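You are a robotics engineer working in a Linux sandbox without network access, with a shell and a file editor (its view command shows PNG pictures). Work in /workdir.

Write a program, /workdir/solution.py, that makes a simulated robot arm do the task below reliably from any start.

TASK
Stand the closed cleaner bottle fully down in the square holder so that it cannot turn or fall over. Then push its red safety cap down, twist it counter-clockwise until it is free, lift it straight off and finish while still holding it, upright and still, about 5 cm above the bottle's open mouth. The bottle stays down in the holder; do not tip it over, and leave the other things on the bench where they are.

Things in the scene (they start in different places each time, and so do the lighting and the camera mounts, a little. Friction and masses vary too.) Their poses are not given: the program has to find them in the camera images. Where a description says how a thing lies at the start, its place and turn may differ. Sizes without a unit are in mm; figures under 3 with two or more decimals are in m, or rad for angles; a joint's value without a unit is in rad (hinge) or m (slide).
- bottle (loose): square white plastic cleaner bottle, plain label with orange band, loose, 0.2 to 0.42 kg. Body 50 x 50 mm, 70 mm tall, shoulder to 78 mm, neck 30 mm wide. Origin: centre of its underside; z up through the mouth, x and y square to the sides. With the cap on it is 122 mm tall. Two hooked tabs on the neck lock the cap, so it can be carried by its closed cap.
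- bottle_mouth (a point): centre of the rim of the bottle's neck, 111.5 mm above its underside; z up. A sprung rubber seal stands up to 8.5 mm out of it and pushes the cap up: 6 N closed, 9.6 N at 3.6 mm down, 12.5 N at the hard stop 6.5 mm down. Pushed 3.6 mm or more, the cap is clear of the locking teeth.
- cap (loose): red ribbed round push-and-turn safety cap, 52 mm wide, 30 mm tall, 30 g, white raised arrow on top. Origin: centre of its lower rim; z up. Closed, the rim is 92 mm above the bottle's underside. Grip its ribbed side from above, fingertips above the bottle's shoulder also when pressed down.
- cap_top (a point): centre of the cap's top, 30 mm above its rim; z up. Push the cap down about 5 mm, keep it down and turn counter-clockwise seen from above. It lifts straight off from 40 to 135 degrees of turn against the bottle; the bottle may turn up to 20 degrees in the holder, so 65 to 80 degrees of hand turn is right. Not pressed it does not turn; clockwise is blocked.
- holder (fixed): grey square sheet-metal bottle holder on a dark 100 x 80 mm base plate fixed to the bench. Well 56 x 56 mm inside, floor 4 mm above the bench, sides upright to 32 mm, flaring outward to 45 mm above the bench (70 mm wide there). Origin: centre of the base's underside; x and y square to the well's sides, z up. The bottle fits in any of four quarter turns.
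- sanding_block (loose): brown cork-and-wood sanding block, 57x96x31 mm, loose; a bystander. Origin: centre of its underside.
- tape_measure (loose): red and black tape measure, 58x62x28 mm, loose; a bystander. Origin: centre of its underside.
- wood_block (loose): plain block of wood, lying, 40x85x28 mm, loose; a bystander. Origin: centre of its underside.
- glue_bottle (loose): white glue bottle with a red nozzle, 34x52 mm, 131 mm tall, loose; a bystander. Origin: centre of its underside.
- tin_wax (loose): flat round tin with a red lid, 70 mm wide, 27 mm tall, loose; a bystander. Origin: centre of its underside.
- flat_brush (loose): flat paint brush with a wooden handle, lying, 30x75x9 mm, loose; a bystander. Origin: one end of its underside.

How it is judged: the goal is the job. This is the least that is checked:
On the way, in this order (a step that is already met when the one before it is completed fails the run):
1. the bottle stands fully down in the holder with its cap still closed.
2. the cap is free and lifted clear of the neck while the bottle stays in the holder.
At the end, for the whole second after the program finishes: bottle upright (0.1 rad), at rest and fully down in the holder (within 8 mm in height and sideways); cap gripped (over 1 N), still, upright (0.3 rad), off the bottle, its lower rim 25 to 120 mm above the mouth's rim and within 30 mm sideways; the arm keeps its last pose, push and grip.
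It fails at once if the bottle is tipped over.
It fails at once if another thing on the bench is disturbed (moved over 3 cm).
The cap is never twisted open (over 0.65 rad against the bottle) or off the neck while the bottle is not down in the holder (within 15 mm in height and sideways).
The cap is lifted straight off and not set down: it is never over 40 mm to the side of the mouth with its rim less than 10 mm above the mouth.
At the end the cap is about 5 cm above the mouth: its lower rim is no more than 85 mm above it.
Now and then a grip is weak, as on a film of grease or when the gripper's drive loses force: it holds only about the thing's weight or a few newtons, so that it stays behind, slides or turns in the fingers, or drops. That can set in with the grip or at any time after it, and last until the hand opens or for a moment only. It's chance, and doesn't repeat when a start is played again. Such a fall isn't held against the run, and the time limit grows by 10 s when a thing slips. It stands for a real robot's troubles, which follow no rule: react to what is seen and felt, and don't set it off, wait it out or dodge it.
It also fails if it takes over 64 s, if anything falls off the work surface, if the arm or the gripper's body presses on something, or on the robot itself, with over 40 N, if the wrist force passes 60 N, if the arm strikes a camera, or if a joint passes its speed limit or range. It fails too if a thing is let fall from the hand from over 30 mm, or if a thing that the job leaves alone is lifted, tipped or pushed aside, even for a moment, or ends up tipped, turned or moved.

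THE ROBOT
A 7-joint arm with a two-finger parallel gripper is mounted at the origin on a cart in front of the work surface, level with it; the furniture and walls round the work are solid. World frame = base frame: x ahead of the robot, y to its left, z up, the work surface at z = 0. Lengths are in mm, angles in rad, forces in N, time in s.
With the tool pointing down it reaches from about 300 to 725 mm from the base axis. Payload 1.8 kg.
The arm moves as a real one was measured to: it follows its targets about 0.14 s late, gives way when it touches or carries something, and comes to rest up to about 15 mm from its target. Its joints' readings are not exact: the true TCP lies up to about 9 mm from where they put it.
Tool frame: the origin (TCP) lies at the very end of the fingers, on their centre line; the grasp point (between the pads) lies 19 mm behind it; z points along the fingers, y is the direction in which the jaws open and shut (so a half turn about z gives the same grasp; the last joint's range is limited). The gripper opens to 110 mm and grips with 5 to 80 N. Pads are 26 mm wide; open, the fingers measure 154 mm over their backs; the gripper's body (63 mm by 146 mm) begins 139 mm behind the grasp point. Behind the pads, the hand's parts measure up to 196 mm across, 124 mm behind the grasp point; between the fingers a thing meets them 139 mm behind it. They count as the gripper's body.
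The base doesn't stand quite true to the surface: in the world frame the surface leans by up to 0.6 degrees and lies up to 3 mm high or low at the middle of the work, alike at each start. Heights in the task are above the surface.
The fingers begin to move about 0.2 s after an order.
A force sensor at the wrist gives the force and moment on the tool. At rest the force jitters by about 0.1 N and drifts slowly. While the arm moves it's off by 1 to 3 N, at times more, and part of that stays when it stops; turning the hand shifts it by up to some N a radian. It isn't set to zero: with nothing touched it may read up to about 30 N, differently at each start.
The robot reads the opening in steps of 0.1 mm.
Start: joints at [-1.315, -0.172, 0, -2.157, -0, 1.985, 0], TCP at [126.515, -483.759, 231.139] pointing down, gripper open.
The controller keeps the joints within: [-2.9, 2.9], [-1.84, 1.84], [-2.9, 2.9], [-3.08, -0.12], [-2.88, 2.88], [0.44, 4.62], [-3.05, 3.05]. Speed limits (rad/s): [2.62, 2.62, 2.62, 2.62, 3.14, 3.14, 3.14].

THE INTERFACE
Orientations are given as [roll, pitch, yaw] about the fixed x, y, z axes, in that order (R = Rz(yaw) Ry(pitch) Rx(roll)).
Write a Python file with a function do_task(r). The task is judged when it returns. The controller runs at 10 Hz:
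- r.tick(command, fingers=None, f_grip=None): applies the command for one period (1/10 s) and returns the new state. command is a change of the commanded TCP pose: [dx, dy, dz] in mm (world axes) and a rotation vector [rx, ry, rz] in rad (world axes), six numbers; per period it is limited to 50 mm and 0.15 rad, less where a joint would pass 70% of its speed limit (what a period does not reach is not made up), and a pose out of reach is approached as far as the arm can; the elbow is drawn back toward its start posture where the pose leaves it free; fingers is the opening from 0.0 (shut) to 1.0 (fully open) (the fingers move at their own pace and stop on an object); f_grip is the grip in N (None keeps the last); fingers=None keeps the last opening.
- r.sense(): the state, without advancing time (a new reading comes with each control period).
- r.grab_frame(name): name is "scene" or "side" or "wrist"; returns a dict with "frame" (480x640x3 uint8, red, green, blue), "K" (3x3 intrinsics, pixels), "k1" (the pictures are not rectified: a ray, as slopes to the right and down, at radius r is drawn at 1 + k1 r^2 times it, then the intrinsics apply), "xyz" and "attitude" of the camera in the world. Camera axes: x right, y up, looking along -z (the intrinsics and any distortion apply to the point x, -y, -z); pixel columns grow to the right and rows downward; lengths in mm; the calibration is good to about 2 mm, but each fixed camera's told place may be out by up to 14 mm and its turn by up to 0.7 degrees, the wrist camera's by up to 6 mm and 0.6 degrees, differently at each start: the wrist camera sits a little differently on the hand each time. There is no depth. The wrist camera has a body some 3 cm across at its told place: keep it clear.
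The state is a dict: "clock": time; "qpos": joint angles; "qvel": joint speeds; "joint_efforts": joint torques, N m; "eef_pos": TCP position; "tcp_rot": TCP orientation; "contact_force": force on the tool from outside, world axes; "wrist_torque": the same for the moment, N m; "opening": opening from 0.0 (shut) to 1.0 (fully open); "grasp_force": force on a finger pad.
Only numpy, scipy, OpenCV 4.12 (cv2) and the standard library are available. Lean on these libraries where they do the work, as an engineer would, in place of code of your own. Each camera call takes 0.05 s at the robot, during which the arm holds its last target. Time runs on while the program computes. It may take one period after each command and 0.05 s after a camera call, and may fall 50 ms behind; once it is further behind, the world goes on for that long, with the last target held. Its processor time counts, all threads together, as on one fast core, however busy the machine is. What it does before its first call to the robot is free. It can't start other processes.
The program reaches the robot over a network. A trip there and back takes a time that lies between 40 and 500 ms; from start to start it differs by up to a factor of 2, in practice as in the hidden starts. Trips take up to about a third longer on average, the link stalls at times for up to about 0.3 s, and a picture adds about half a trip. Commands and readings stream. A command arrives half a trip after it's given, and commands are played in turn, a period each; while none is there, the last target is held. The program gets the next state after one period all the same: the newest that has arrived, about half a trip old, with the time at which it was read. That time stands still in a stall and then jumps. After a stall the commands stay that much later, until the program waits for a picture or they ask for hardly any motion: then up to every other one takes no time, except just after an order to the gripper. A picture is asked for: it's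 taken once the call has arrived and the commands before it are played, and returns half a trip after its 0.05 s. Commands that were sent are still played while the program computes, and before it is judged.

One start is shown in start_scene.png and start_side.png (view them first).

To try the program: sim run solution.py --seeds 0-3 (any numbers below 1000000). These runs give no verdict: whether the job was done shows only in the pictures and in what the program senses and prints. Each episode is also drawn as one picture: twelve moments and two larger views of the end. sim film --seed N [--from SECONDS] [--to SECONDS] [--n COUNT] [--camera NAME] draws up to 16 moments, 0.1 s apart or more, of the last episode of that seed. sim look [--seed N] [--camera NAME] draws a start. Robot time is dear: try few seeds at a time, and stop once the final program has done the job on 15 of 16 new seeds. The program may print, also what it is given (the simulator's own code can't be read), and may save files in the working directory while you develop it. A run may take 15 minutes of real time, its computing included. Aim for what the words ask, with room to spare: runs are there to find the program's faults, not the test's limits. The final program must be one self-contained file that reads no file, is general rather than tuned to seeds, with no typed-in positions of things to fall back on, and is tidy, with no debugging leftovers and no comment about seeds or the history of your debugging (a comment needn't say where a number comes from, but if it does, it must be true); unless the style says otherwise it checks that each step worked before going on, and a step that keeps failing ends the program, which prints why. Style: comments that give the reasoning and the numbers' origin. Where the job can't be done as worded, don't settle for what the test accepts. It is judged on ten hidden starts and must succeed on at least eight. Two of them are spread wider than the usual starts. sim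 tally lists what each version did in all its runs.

View /workdir/start_scene.png

View /workdir/start_side.png

```bash
cd /workdir; ls -la; sim --help; sim run --help; nproc; python3 -c "import cv2,scipy;print(cv2.__version__,scipy.__version__)"; python3 -c "import matplotlib"
```

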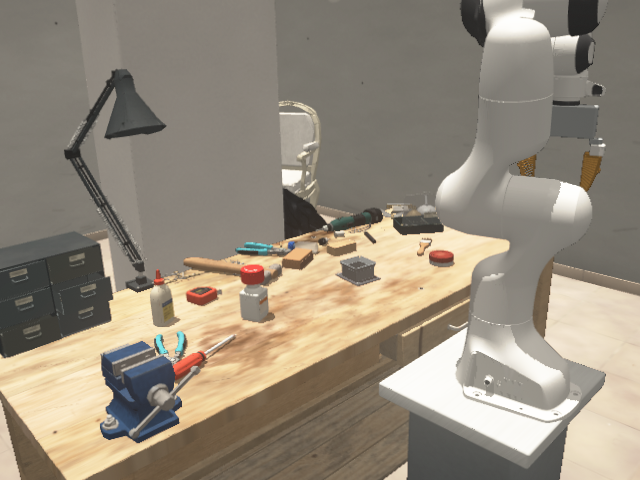

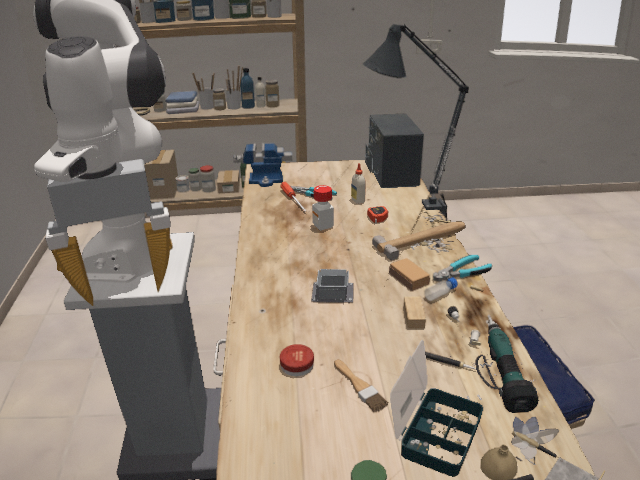

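```text
total 808
drwxr-xr-x  3 agent agent   4096 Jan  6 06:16 .
drwxr-xr-x 23 root  root    4096 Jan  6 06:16 ..
drwxr-xr-x  2 agent agent   4096 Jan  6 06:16 pics
-rw-r--r--  1 agent agent 347523 Jan  1  1970 start_scene.png
-rw-r--r--  1 agent agent 463815 Jan  1  1970 start_side.png
usage: sim [-h] {run,look,film,tally} ...

positional arguments:
  {run,look,film,tally}

options:
  -h, --help            show this help message and exit
usage: sim run [-h] [--seeds SEEDS] [--film] program

positional arguments:
  program

options:
  -h, --help     show this help message and exit
  --seeds SEEDS
  --film
4
4.12.0 1.16.1
Traceback (most recent call last):
  File "<string>", line 1, in <module>
    import matplotlib
ModuleNotFoundError: No module named 'matplotlib'
```

```bash
cd /workdir; sim look --help; sim film --help; for s in 1 2 3 4 5 6; do sim look --seed $s --camera side; done; sim look --seed 1 --camera wrist; ls pics
```

```text
usage: sim look [-h] [--seed SEED] [--camera CAMERA]

options:
  -h, --help       show this help message and exit
  --seed SEED
  --camera CAMERA
usage: sim film [-h] [--seed SEED] [--from START] [--to STOP] [--n N]
                [--camera CAMERA]

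options:
  -h, --help       show this help message and exit
  --seed SEED
  --from START
  --to STOP
  --n N
  --camera CAMERA
picture: /workdir/pics/look_1.png
picture: /workdir/pics/look_2.png
picture: /workdir/pics/look_3.png
picture: /workdir/pics/look_4.png
picture: /workdir/pics/look_5.png
picture: /workdir/pics/look_6.png
picture: /workdir/pics/look_7.png
look_1.png
look_2.png
look_3.png
look_4.png
look_5.png
look_6.png
look_7.png
```

```bash
cd /workdir; python3 -c "
import cv2,numpy as np
I=[cv2.imread(f'pics/look_{i}.png') for i in range(1,8)]
print([i.shape for i in I])
cv2.imwrite('m.png',np.vstack([np.hstack(I[:3]),np.hstack(I[3:6])]))"
```

View /workdir/m.png

View /workdir/pics/look_7.png

```text
[(480, 640, 3), (480, 640, 3), (480, 640, 3), (480, 640, 3), (480, 640, 3), (480, 640, 3), (480, 640, 3)]
```

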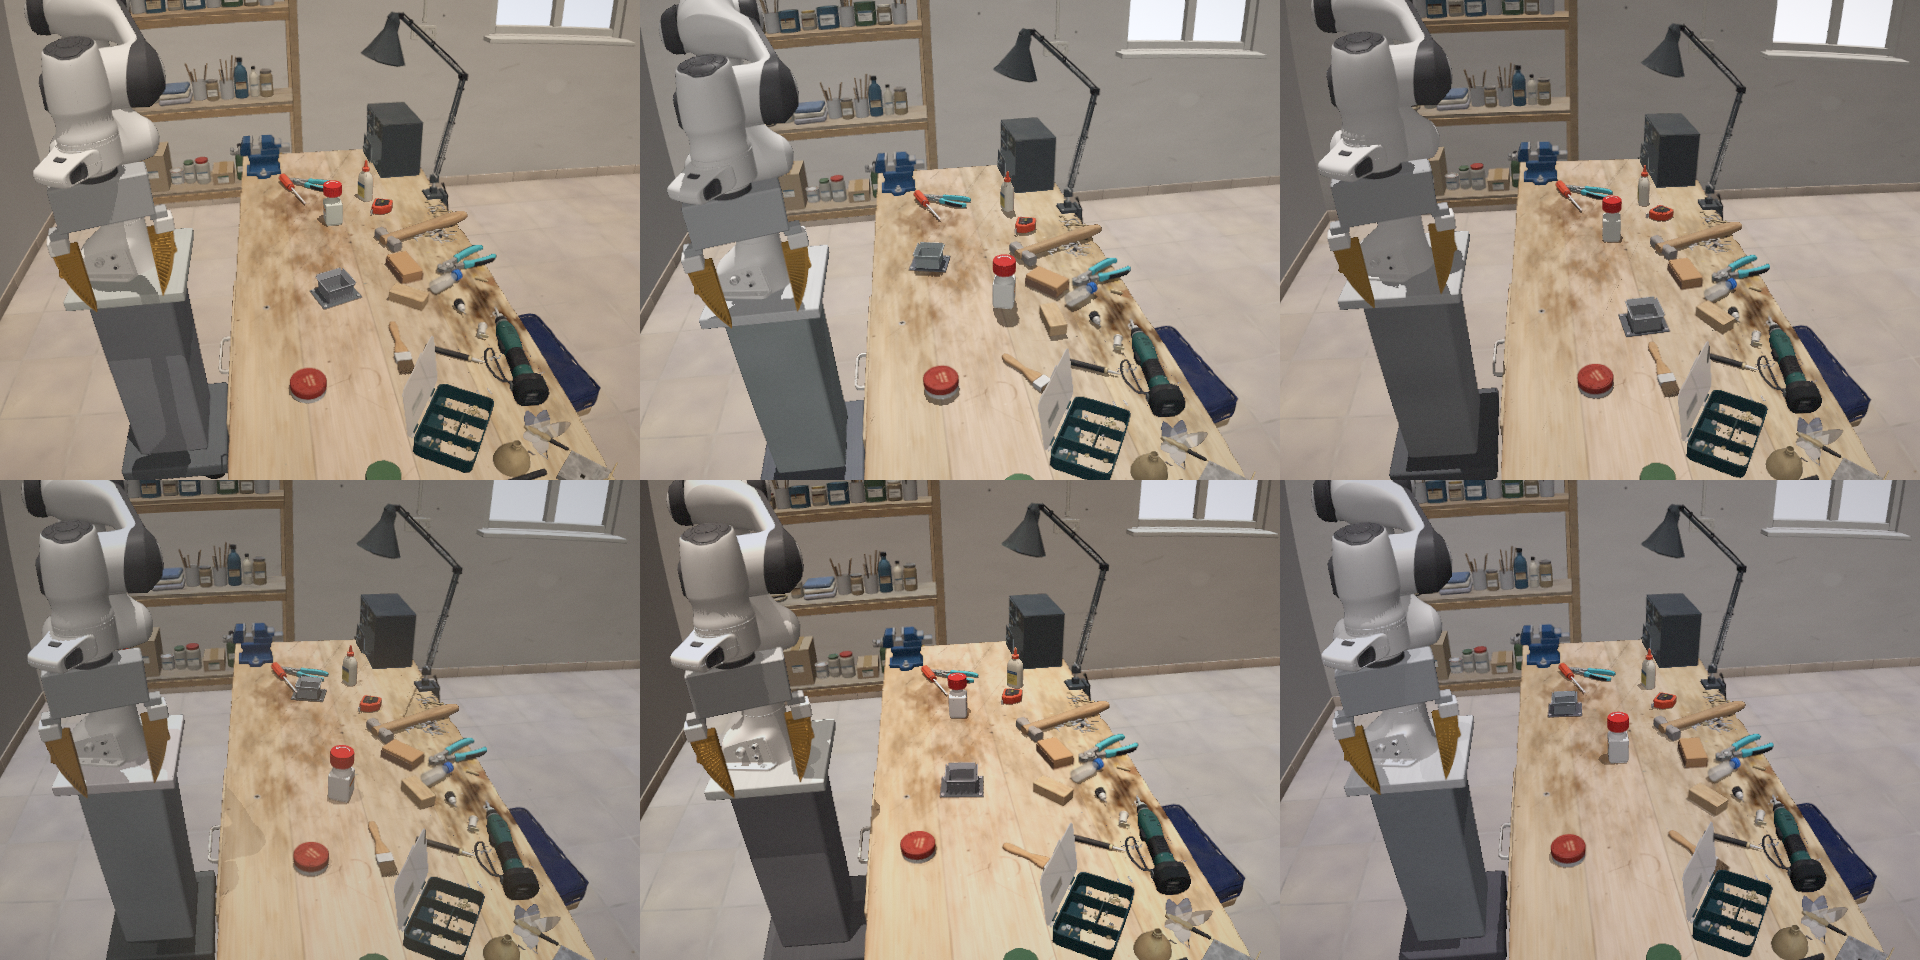

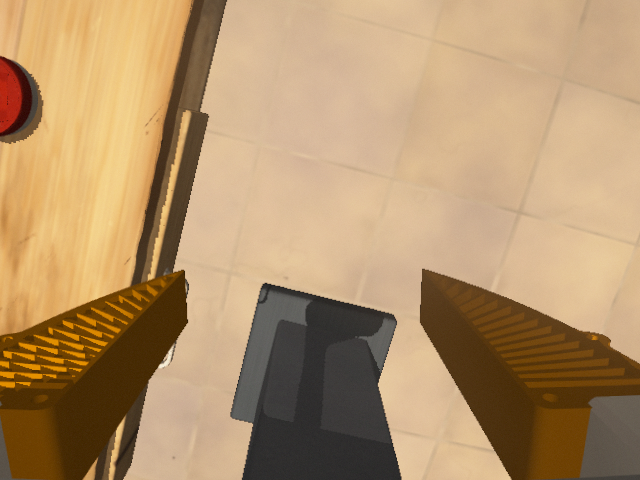

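```bash
cd /workdir; mkdir -p d; cat > probe1.py <<'E'
import numpy as np, pickle, time, os
from scipy.spatial.transform import Rotation as Ro
np.set_printoptions(precision=3,suppress=True,linewidth=200)
def do_task(r):
    s=r.sense(); print(s)
    D={'s0':s}
    for n in ('scene','side','wrist'):
        f=r.grab_frame(n); D[n]=f; print(n,{k:v for k,v in f.items() if k!='frame'}, r.sense()['clock'])
    p=np.array(s['eef_pos'],float); R=Ro.from_euler('xyz',s['tcp_rot'])
    log=[]
    def go(p1,yaw,T):
        nonlocal p,R
        R1=Ro.from_euler('xyz',[np.pi,0,yaw]); dv=(R1*R.inv()).as_rotvec(); dp=np.array(p1)-p
        n=int(T*10); u=np.linspace(0,1,n+1); u=u*u*(3-2*u)
        for du in np.diff(u):
            s=r.tick(list(dp*du)+list(dv*du)); p=p+dp*du; log.append((p.copy(),s))
        R=R1
        for i in range(12):
            s=r.tick([0]*6); log.append((p.copy(),s))
    y0=s['tcp_rot'][2]
    go([400,-200,260],y0+0.8,2.0)
    D['w0']=r.grab_frame('wrist'); D['s_w0']=r.sense()
    go([430,50,260],y0+1.315,2.0)
    for n in ('scene','side','wrist'): D[n+'1']=r.grab_frame(n)
    D['s1']=r.sense()
    for p_,s in log: print(round(s['clock'],2),p_,np.array(s['eef_pos'])-p_,np.array(s['tcp_rot']),np.array(s['contact_force']))
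    print(np.array(s['qpos']))
    pickle.dump(D,open('d/p1_%d.pk'%(time.time()*1000%1e9),'wb'))
E
sim run probe1.py --seeds 1; ls d pics
```

```text
seed 1: ran (10.06 s)
  peaks (forces smoothed over 0.04 s; joint_speed as a share of its limit): {'wrist_N': 1.09, 'joint_speed': 0.16}
  printed:
    {'clock': 0.0, 'qpos': array([-1.315, -0.173,  0.   , -2.157,  0.   ,  1.985, -0.   ]), 'qvel': array([-0.003, -0.001,  0.004,  0.003,  0.002,  0.002,  0.002]), 'joint_efforts': array([  0.085, -26.941,  -0.044,  25.098,   0.734,   2.636,  -0.022]), 'eef_pos': array([ 126.485, -483.626,  231.257]), 'tcp_rot': array([ 3.142, -0.   , -1.315]), 'contact_force': array([ 0.667, -4.399, -1.976]), 'wrist_torque': array([ 0.012, -0.011,  0.016]), 'grasp_force': 0.0, 'opening': 1.0004343891402716}
    scene {'K': array([[576.141,   0.   , 321.626],
           [  0.   , 576.141, 241.974],
           [  0.   ,   0.   ,   1.   ]]), 'k1': -0.046480002434930376, 'xyz': array([-418.534,  895.928,  598.131]), 'attitude': array([ 1.215,  0.005, -2.346])} 0.2417
    side {'K': array([[529.898,   0.   , 338.52 ],
           [  0.   , 529.898, 236.416],
           [  0.   ,   0.   ,   1.   ]]), 'k1': -0.15928602705274744, 'xyz': array([  374.502, -1223.141,   759.832]), 'attitude': array([ 1.024,  0.015, -0.163])} 0.5667
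    wrist {'K': array([[492.068,   0.   , 312.9  ],
           [  0.   , 492.068, 244.248],
           [  0.   ,   0.   ,   1.   ]]), 'k1': -0.07162500979335869, 'xyz': array([ 145.403, -551.186,  453.41 ]), 'attitude': array([-0.212, -0.   , -2.884])} 0.9167
    1.01 [ 128.468 -481.57   231.465] [-1.988 -2.058 -0.208] [ 3.142 -0.    -1.315] [ 0.63  -4.472 -1.985]
    1.12 [ 134.143 -475.685  232.062] [-7.661 -7.944 -0.803] [-3.142 -0.    -1.315] [ 0.724 -4.399 -1.939]
    1.21 [ 143.101 -466.396  233.003] [-16.597 -17.226  -1.745] [ 3.142 -0.    -1.315] [ 0.651 -4.449 -2.251]
    1.32 [ 154.93  -454.129  234.246] [-27.414 -29.115  -3.107] [ 3.141 -0.    -1.313] [ 0.027 -4.663 -1.276]
    1.41 [ 169.222 -439.31   235.748] [-38.136 -42.286  -5.334] [ 3.14   0.001 -1.305] [ 0.356 -4.604 -1.915]
    1.52 [ 185.564 -422.363  237.466] [-45.66  -54.183  -8.492] [ 3.139  0.005 -1.284] [-0.046 -5.795 -1.716]
    1.62 [ 203.548 -403.714  239.355] [-51.678 -63.934 -10.948] [ 3.136  0.008 -1.253] [-1.064 -3.358 -3.702]
    1.72 [ 222.762 -383.79   241.375] [-56.325 -70.937 -12.032] [ 3.132  0.01  -1.214] [-0.645 -5.558 -2.663]
    1.81 [ 242.797 -363.014  243.48 ] [-60.686 -76.817 -12.096] [ 3.131  0.011 -1.172] [-0.239 -3.298 -0.628]
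    1.92 [ 263.242 -341.813  245.629] [-60.688 -77.629 -11.063] [ 3.131  0.011 -1.116] [ 0.876 -4.353 -0.613]
    2.02 [ 283.688 -320.612  247.777] [-61.27  -78.2   -10.205] [ 3.131  0.011 -1.061] [ 0.136 -4.567 -2.51 ]
    2.12 [ 303.723 -299.836  249.883] [-60.897 -77.326  -9.562] [ 3.131  0.01  -1.004] [-0.025 -3.319 -2.613]
    2.21 [ 322.937 -279.912  251.902] [-61.214 -76.972  -9.348] [ 3.131  0.009 -0.95 ] [ 2.168 -1.912 -2.944]
    2.32 [ 340.921 -261.263  253.792] [-56.998 -71.683  -8.861] [ 3.131  0.007 -0.886] [ 2.772 -3.54  -1.01 ]
    2.42 [ 357.263 -244.317  255.509] [-53.317 -67.018  -8.54 ] [ 3.13   0.006 -0.827] [ 1.146 -5.502 -0.913]
    2.52 [ 371.554 -229.497  257.011] [-48.522 -61.088  -8.501] [ 3.13   0.005 -0.77 ] [ 0.794 -3.273  0.428]
    2.62 [ 383.384 -217.23   258.254] [-43.318 -53.458  -9.457] [ 3.129  0.003 -0.716] [ 2.314 -3.381  0.626]
    2.72 [ 392.342 -207.942  259.195] [-37.838 -44.138 -10.652] [ 3.128  0.004 -0.666] [ 1.831 -5.236 -1.285]
    2.82 [ 398.017 -202.056  259.792] [-31.002 -33.993 -10.226] [ 3.125  0.001 -0.621] [ 0.455 -4.134 -0.518]
    2.92 [ 400. -200.  260.] [-22.272 -23.037  -8.122] [ 3.123 -0.004 -0.583] [ 0.613 -3.995 -2.114]
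    3.02 [ 400. -200.  260.] [-14.01  -12.889  -5.445] [ 3.121 -0.008 -0.553] [ 1.428 -3.467 -2.461]
    3.12 [ 400. -200.  260.] [-8.391 -5.761 -3.315] [ 3.122 -0.012 -0.533] [ 1.9   -3.691 -1.545]
    3.22 [ 400. -200.  260.] [-5.149 -1.837 -2.359] [ 3.122 -0.013 -0.522] [ 1.771 -3.165 -2.112]
    3.32 [ 400. -200.  260.] [-3.937 -0.38  -2.396] [ 3.125 -0.013 -0.518] [ 0.95  -3.493 -2.053]
    3.42 [ 400. -200.  260.] [-3.777 -0.186 -2.801] [ 3.129 -0.012 -0.518] [ 1.302 -3.621 -1.619]
    3.52 [ 400. -200.  260.] [-3.755 -0.162 -3.163] [ 3.133 -0.011 -0.519] [ 0.455 -3.914 -1.981]
    3.62 [ 400. -200.  260.] [-3.524  0.224 -3.355] [ 3.137 -0.01  -0.519] [ 1.188 -3.879 -2.324]
    3.72 [ 400. -200.  260.] [-3.128  0.946 -3.381] [ 3.141 -0.01  -0.518] [ 0.939 -3.975 -2.048]
    3.81 [ 400. -200.  260.] [-2.72   1.733 -3.316] [-3.139 -0.01  -0.516] [ 0.835 -3.829 -2.177]
    3.92 [ 400. -200.  260.] [-2.251  2.621 -3.193] [-3.136 -0.01  -0.514] [ 0.519 -3.545 -2.223]
    4.02 [ 400. -200.  260.] [-1.998  3.152 -3.101] [-3.134 -0.01  -0.513] [ 0.785 -3.799 -2.05 ]
    4.12 [ 400. -200.  260.] [-1.968  3.299 -3.054] [-3.133 -0.01  -0.511] [ 0.952 -3.771 -1.748]
    4.56 [ 400.217 -198.188  260.   ] [-2.299  1.693 -3.22 ] [-3.13  -0.009 -0.505] [ 0.868 -3.796 -1.99 ]
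    4.66 [ 400.84 -193.    260.  ] [-2.912 -3.46  -3.258] [-3.13  -0.009 -0.505] [ 0.927 -4.003 -2.188]
    4.76 [ 401.822 -184.812  260.   ] [ -3.836 -11.507  -3.253] [-3.13  -0.009 -0.504] [ 1.035 -4.232 -2.071]
    4.86 [ 403.12 -174.    260.  ] [ -4.591 -21.219  -3.164] [-3.13  -0.009 -0.501] [ 0.899 -3.977 -1.75 ]
    4.96 [ 404.688 -160.938  260.   ] [ -4.622 -30.861  -3.115] [-3.129 -0.009 -0.492] [-0.136 -5.277 -1.901]
    5.06 [ 406.48 -146.    260.  ] [ -4.166 -39.412  -3.28 ] [-3.129 -0.007 -0.477] [-0.332 -4.273 -1.726]
    5.16 [ 408.453 -129.562  260.   ] [ -3.284 -46.766  -3.569] [-3.129 -0.004 -0.456] [ 0.661 -5.513 -1.687]
    5.25 [ 410.56 -112.    260.  ] [ -2.38  -54.094  -3.878] [-3.129 -0.    -0.433] [ 0.767 -3.533 -3.718]
    5.36 [412.758 -93.688 260.   ] [ -0.697 -58.331  -4.294] [-3.13   0.004 -0.4  ] [ 0.925 -5.624 -1.956]
    5.46 [415. -75. 260.] [  0.621 -62.204  -4.373] [-3.133  0.007 -0.367] [ 1.249 -4.386 -2.118]
    5.56 [417.243 -56.312 260.   ] [  1.362 -64.574  -4.244] [-3.137  0.009 -0.33 ] [ 3.255 -4.332 -1.233]
    5.66 [419.44 -38.   260.  ] [  1.459 -65.514  -3.98 ] [ 3.141  0.009 -0.292] [ 1.892 -4.151 -2.343]
    5.76 [421.548 -20.437 260.   ] [  1.387 -64.65   -3.647] [ 3.137  0.009 -0.253] [ 0.314 -2.902 -2.545]
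    5.86 [423.52  -4.   260.  ] [  1.413 -62.068  -3.344] [ 3.136  0.008 -0.215] [ 1.381 -3.901 -1.577]
    5.96 [425.313  10.937 260.   ] [  1.565 -58.281  -3.154] [ 3.135  0.007 -0.177] [-0.193 -3.82  -3.043]
    6.05 [426.88  24.   260.  ] [  1.533 -54.826  -3.19 ] [ 3.134  0.007 -0.144] [ 1.612 -4.659 -0.717]
    6.16 [428.178  34.812 260.   ] [  1.161 -47.386  -3.631] [ 3.134  0.008 -0.106] [ 2.207 -2.823 -2.653]
    6.26 [429.16  43.   260.  ] [  0.338 -40.409  -3.966] [ 3.133  0.008 -0.075] [ 1.423 -2.434 -0.879]
    6.36 [429.783  48.188 260.   ] [ -0.592 -32.386  -4.192] [ 3.131  0.008 -0.048] [ 0.765 -2.556 -2.498]
    6.46 [430.  50. 260.] [ -1.384 -23.114  -4.296] [ 3.131  0.009 -0.025] [ 1.021 -3.198 -2.559]
    6.56 [430.  50. 260.] [ -2.025 -14.326  -4.304] [ 3.13   0.009 -0.007] [ 0.752 -2.566 -1.685]
    6.66 [430.  50. 260.] [-2.602 -7.976 -4.301] [3.13  0.009 0.005] [ 0.581 -3.614 -2.182]
    6.76 [430.  50. 260.] [-2.975 -4.146 -4.197] [3.131 0.008 0.012] [ 1.045 -3.082 -1.636]
    6.86 [430.  50. 260.] [-3.091 -2.545 -3.852] [3.134 0.008 0.013] [ 1.089 -2.661 -2.085]
    6.96 [430.  50. 260.] [-3.037 -2.182 -3.36 ] [3.138 0.007 0.013] [ 0.608 -3.08  -1.884]
    7.06 [430.  50. 260.] [-2.982 -1.965 -2.874] [-3.142  0.006  0.012] [ 1.094 -3.609 -2.176]
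    7.15 [430.  50. 260.] [-2.964 -1.452 -2.458] [-3.138  0.006  0.012] [ 0.858 -3.191 -1.842]
    7.26 [430.  50. 260.] [-3.003 -0.453 -2.026] [-3.134  0.005  0.011] [ 0.815 -3.839 -2.102]
    7.36 [430.  50. 260.] [-3.06   0.573 -1.663] [-3.131  0.005  0.01 ] [ 0.375 -3.678 -1.636]
    7.46 [430.  50. 260.] [-3.115  1.094 -1.328] [-3.13   0.004  0.01 ] [ 1.015 -3.699 -1.614]
    7.55 [430.  50. 260.] [-3.149  1.233 -1.043] [-3.13   0.004  0.01 ] [ 0.786 -3.684 -1.937]
    7.66 [430.  50. 260.] [-3.171  1.248 -0.716] [-3.13   0.003  0.01 ] [ 0.494 -3.7   -1.718]
    [-0.116 -0.409  0.198 -2.305  0.096  1.9    0.025]
seed 1 drawn, picture: /workdir/pics/film_1_1.png
1 run
d:
p1_216269287.pk

pics:
film_1_1.png
look_1.png
look_2.png
look_3.png
look_4.png
look_5.png
look_6.png
look_7.png
```

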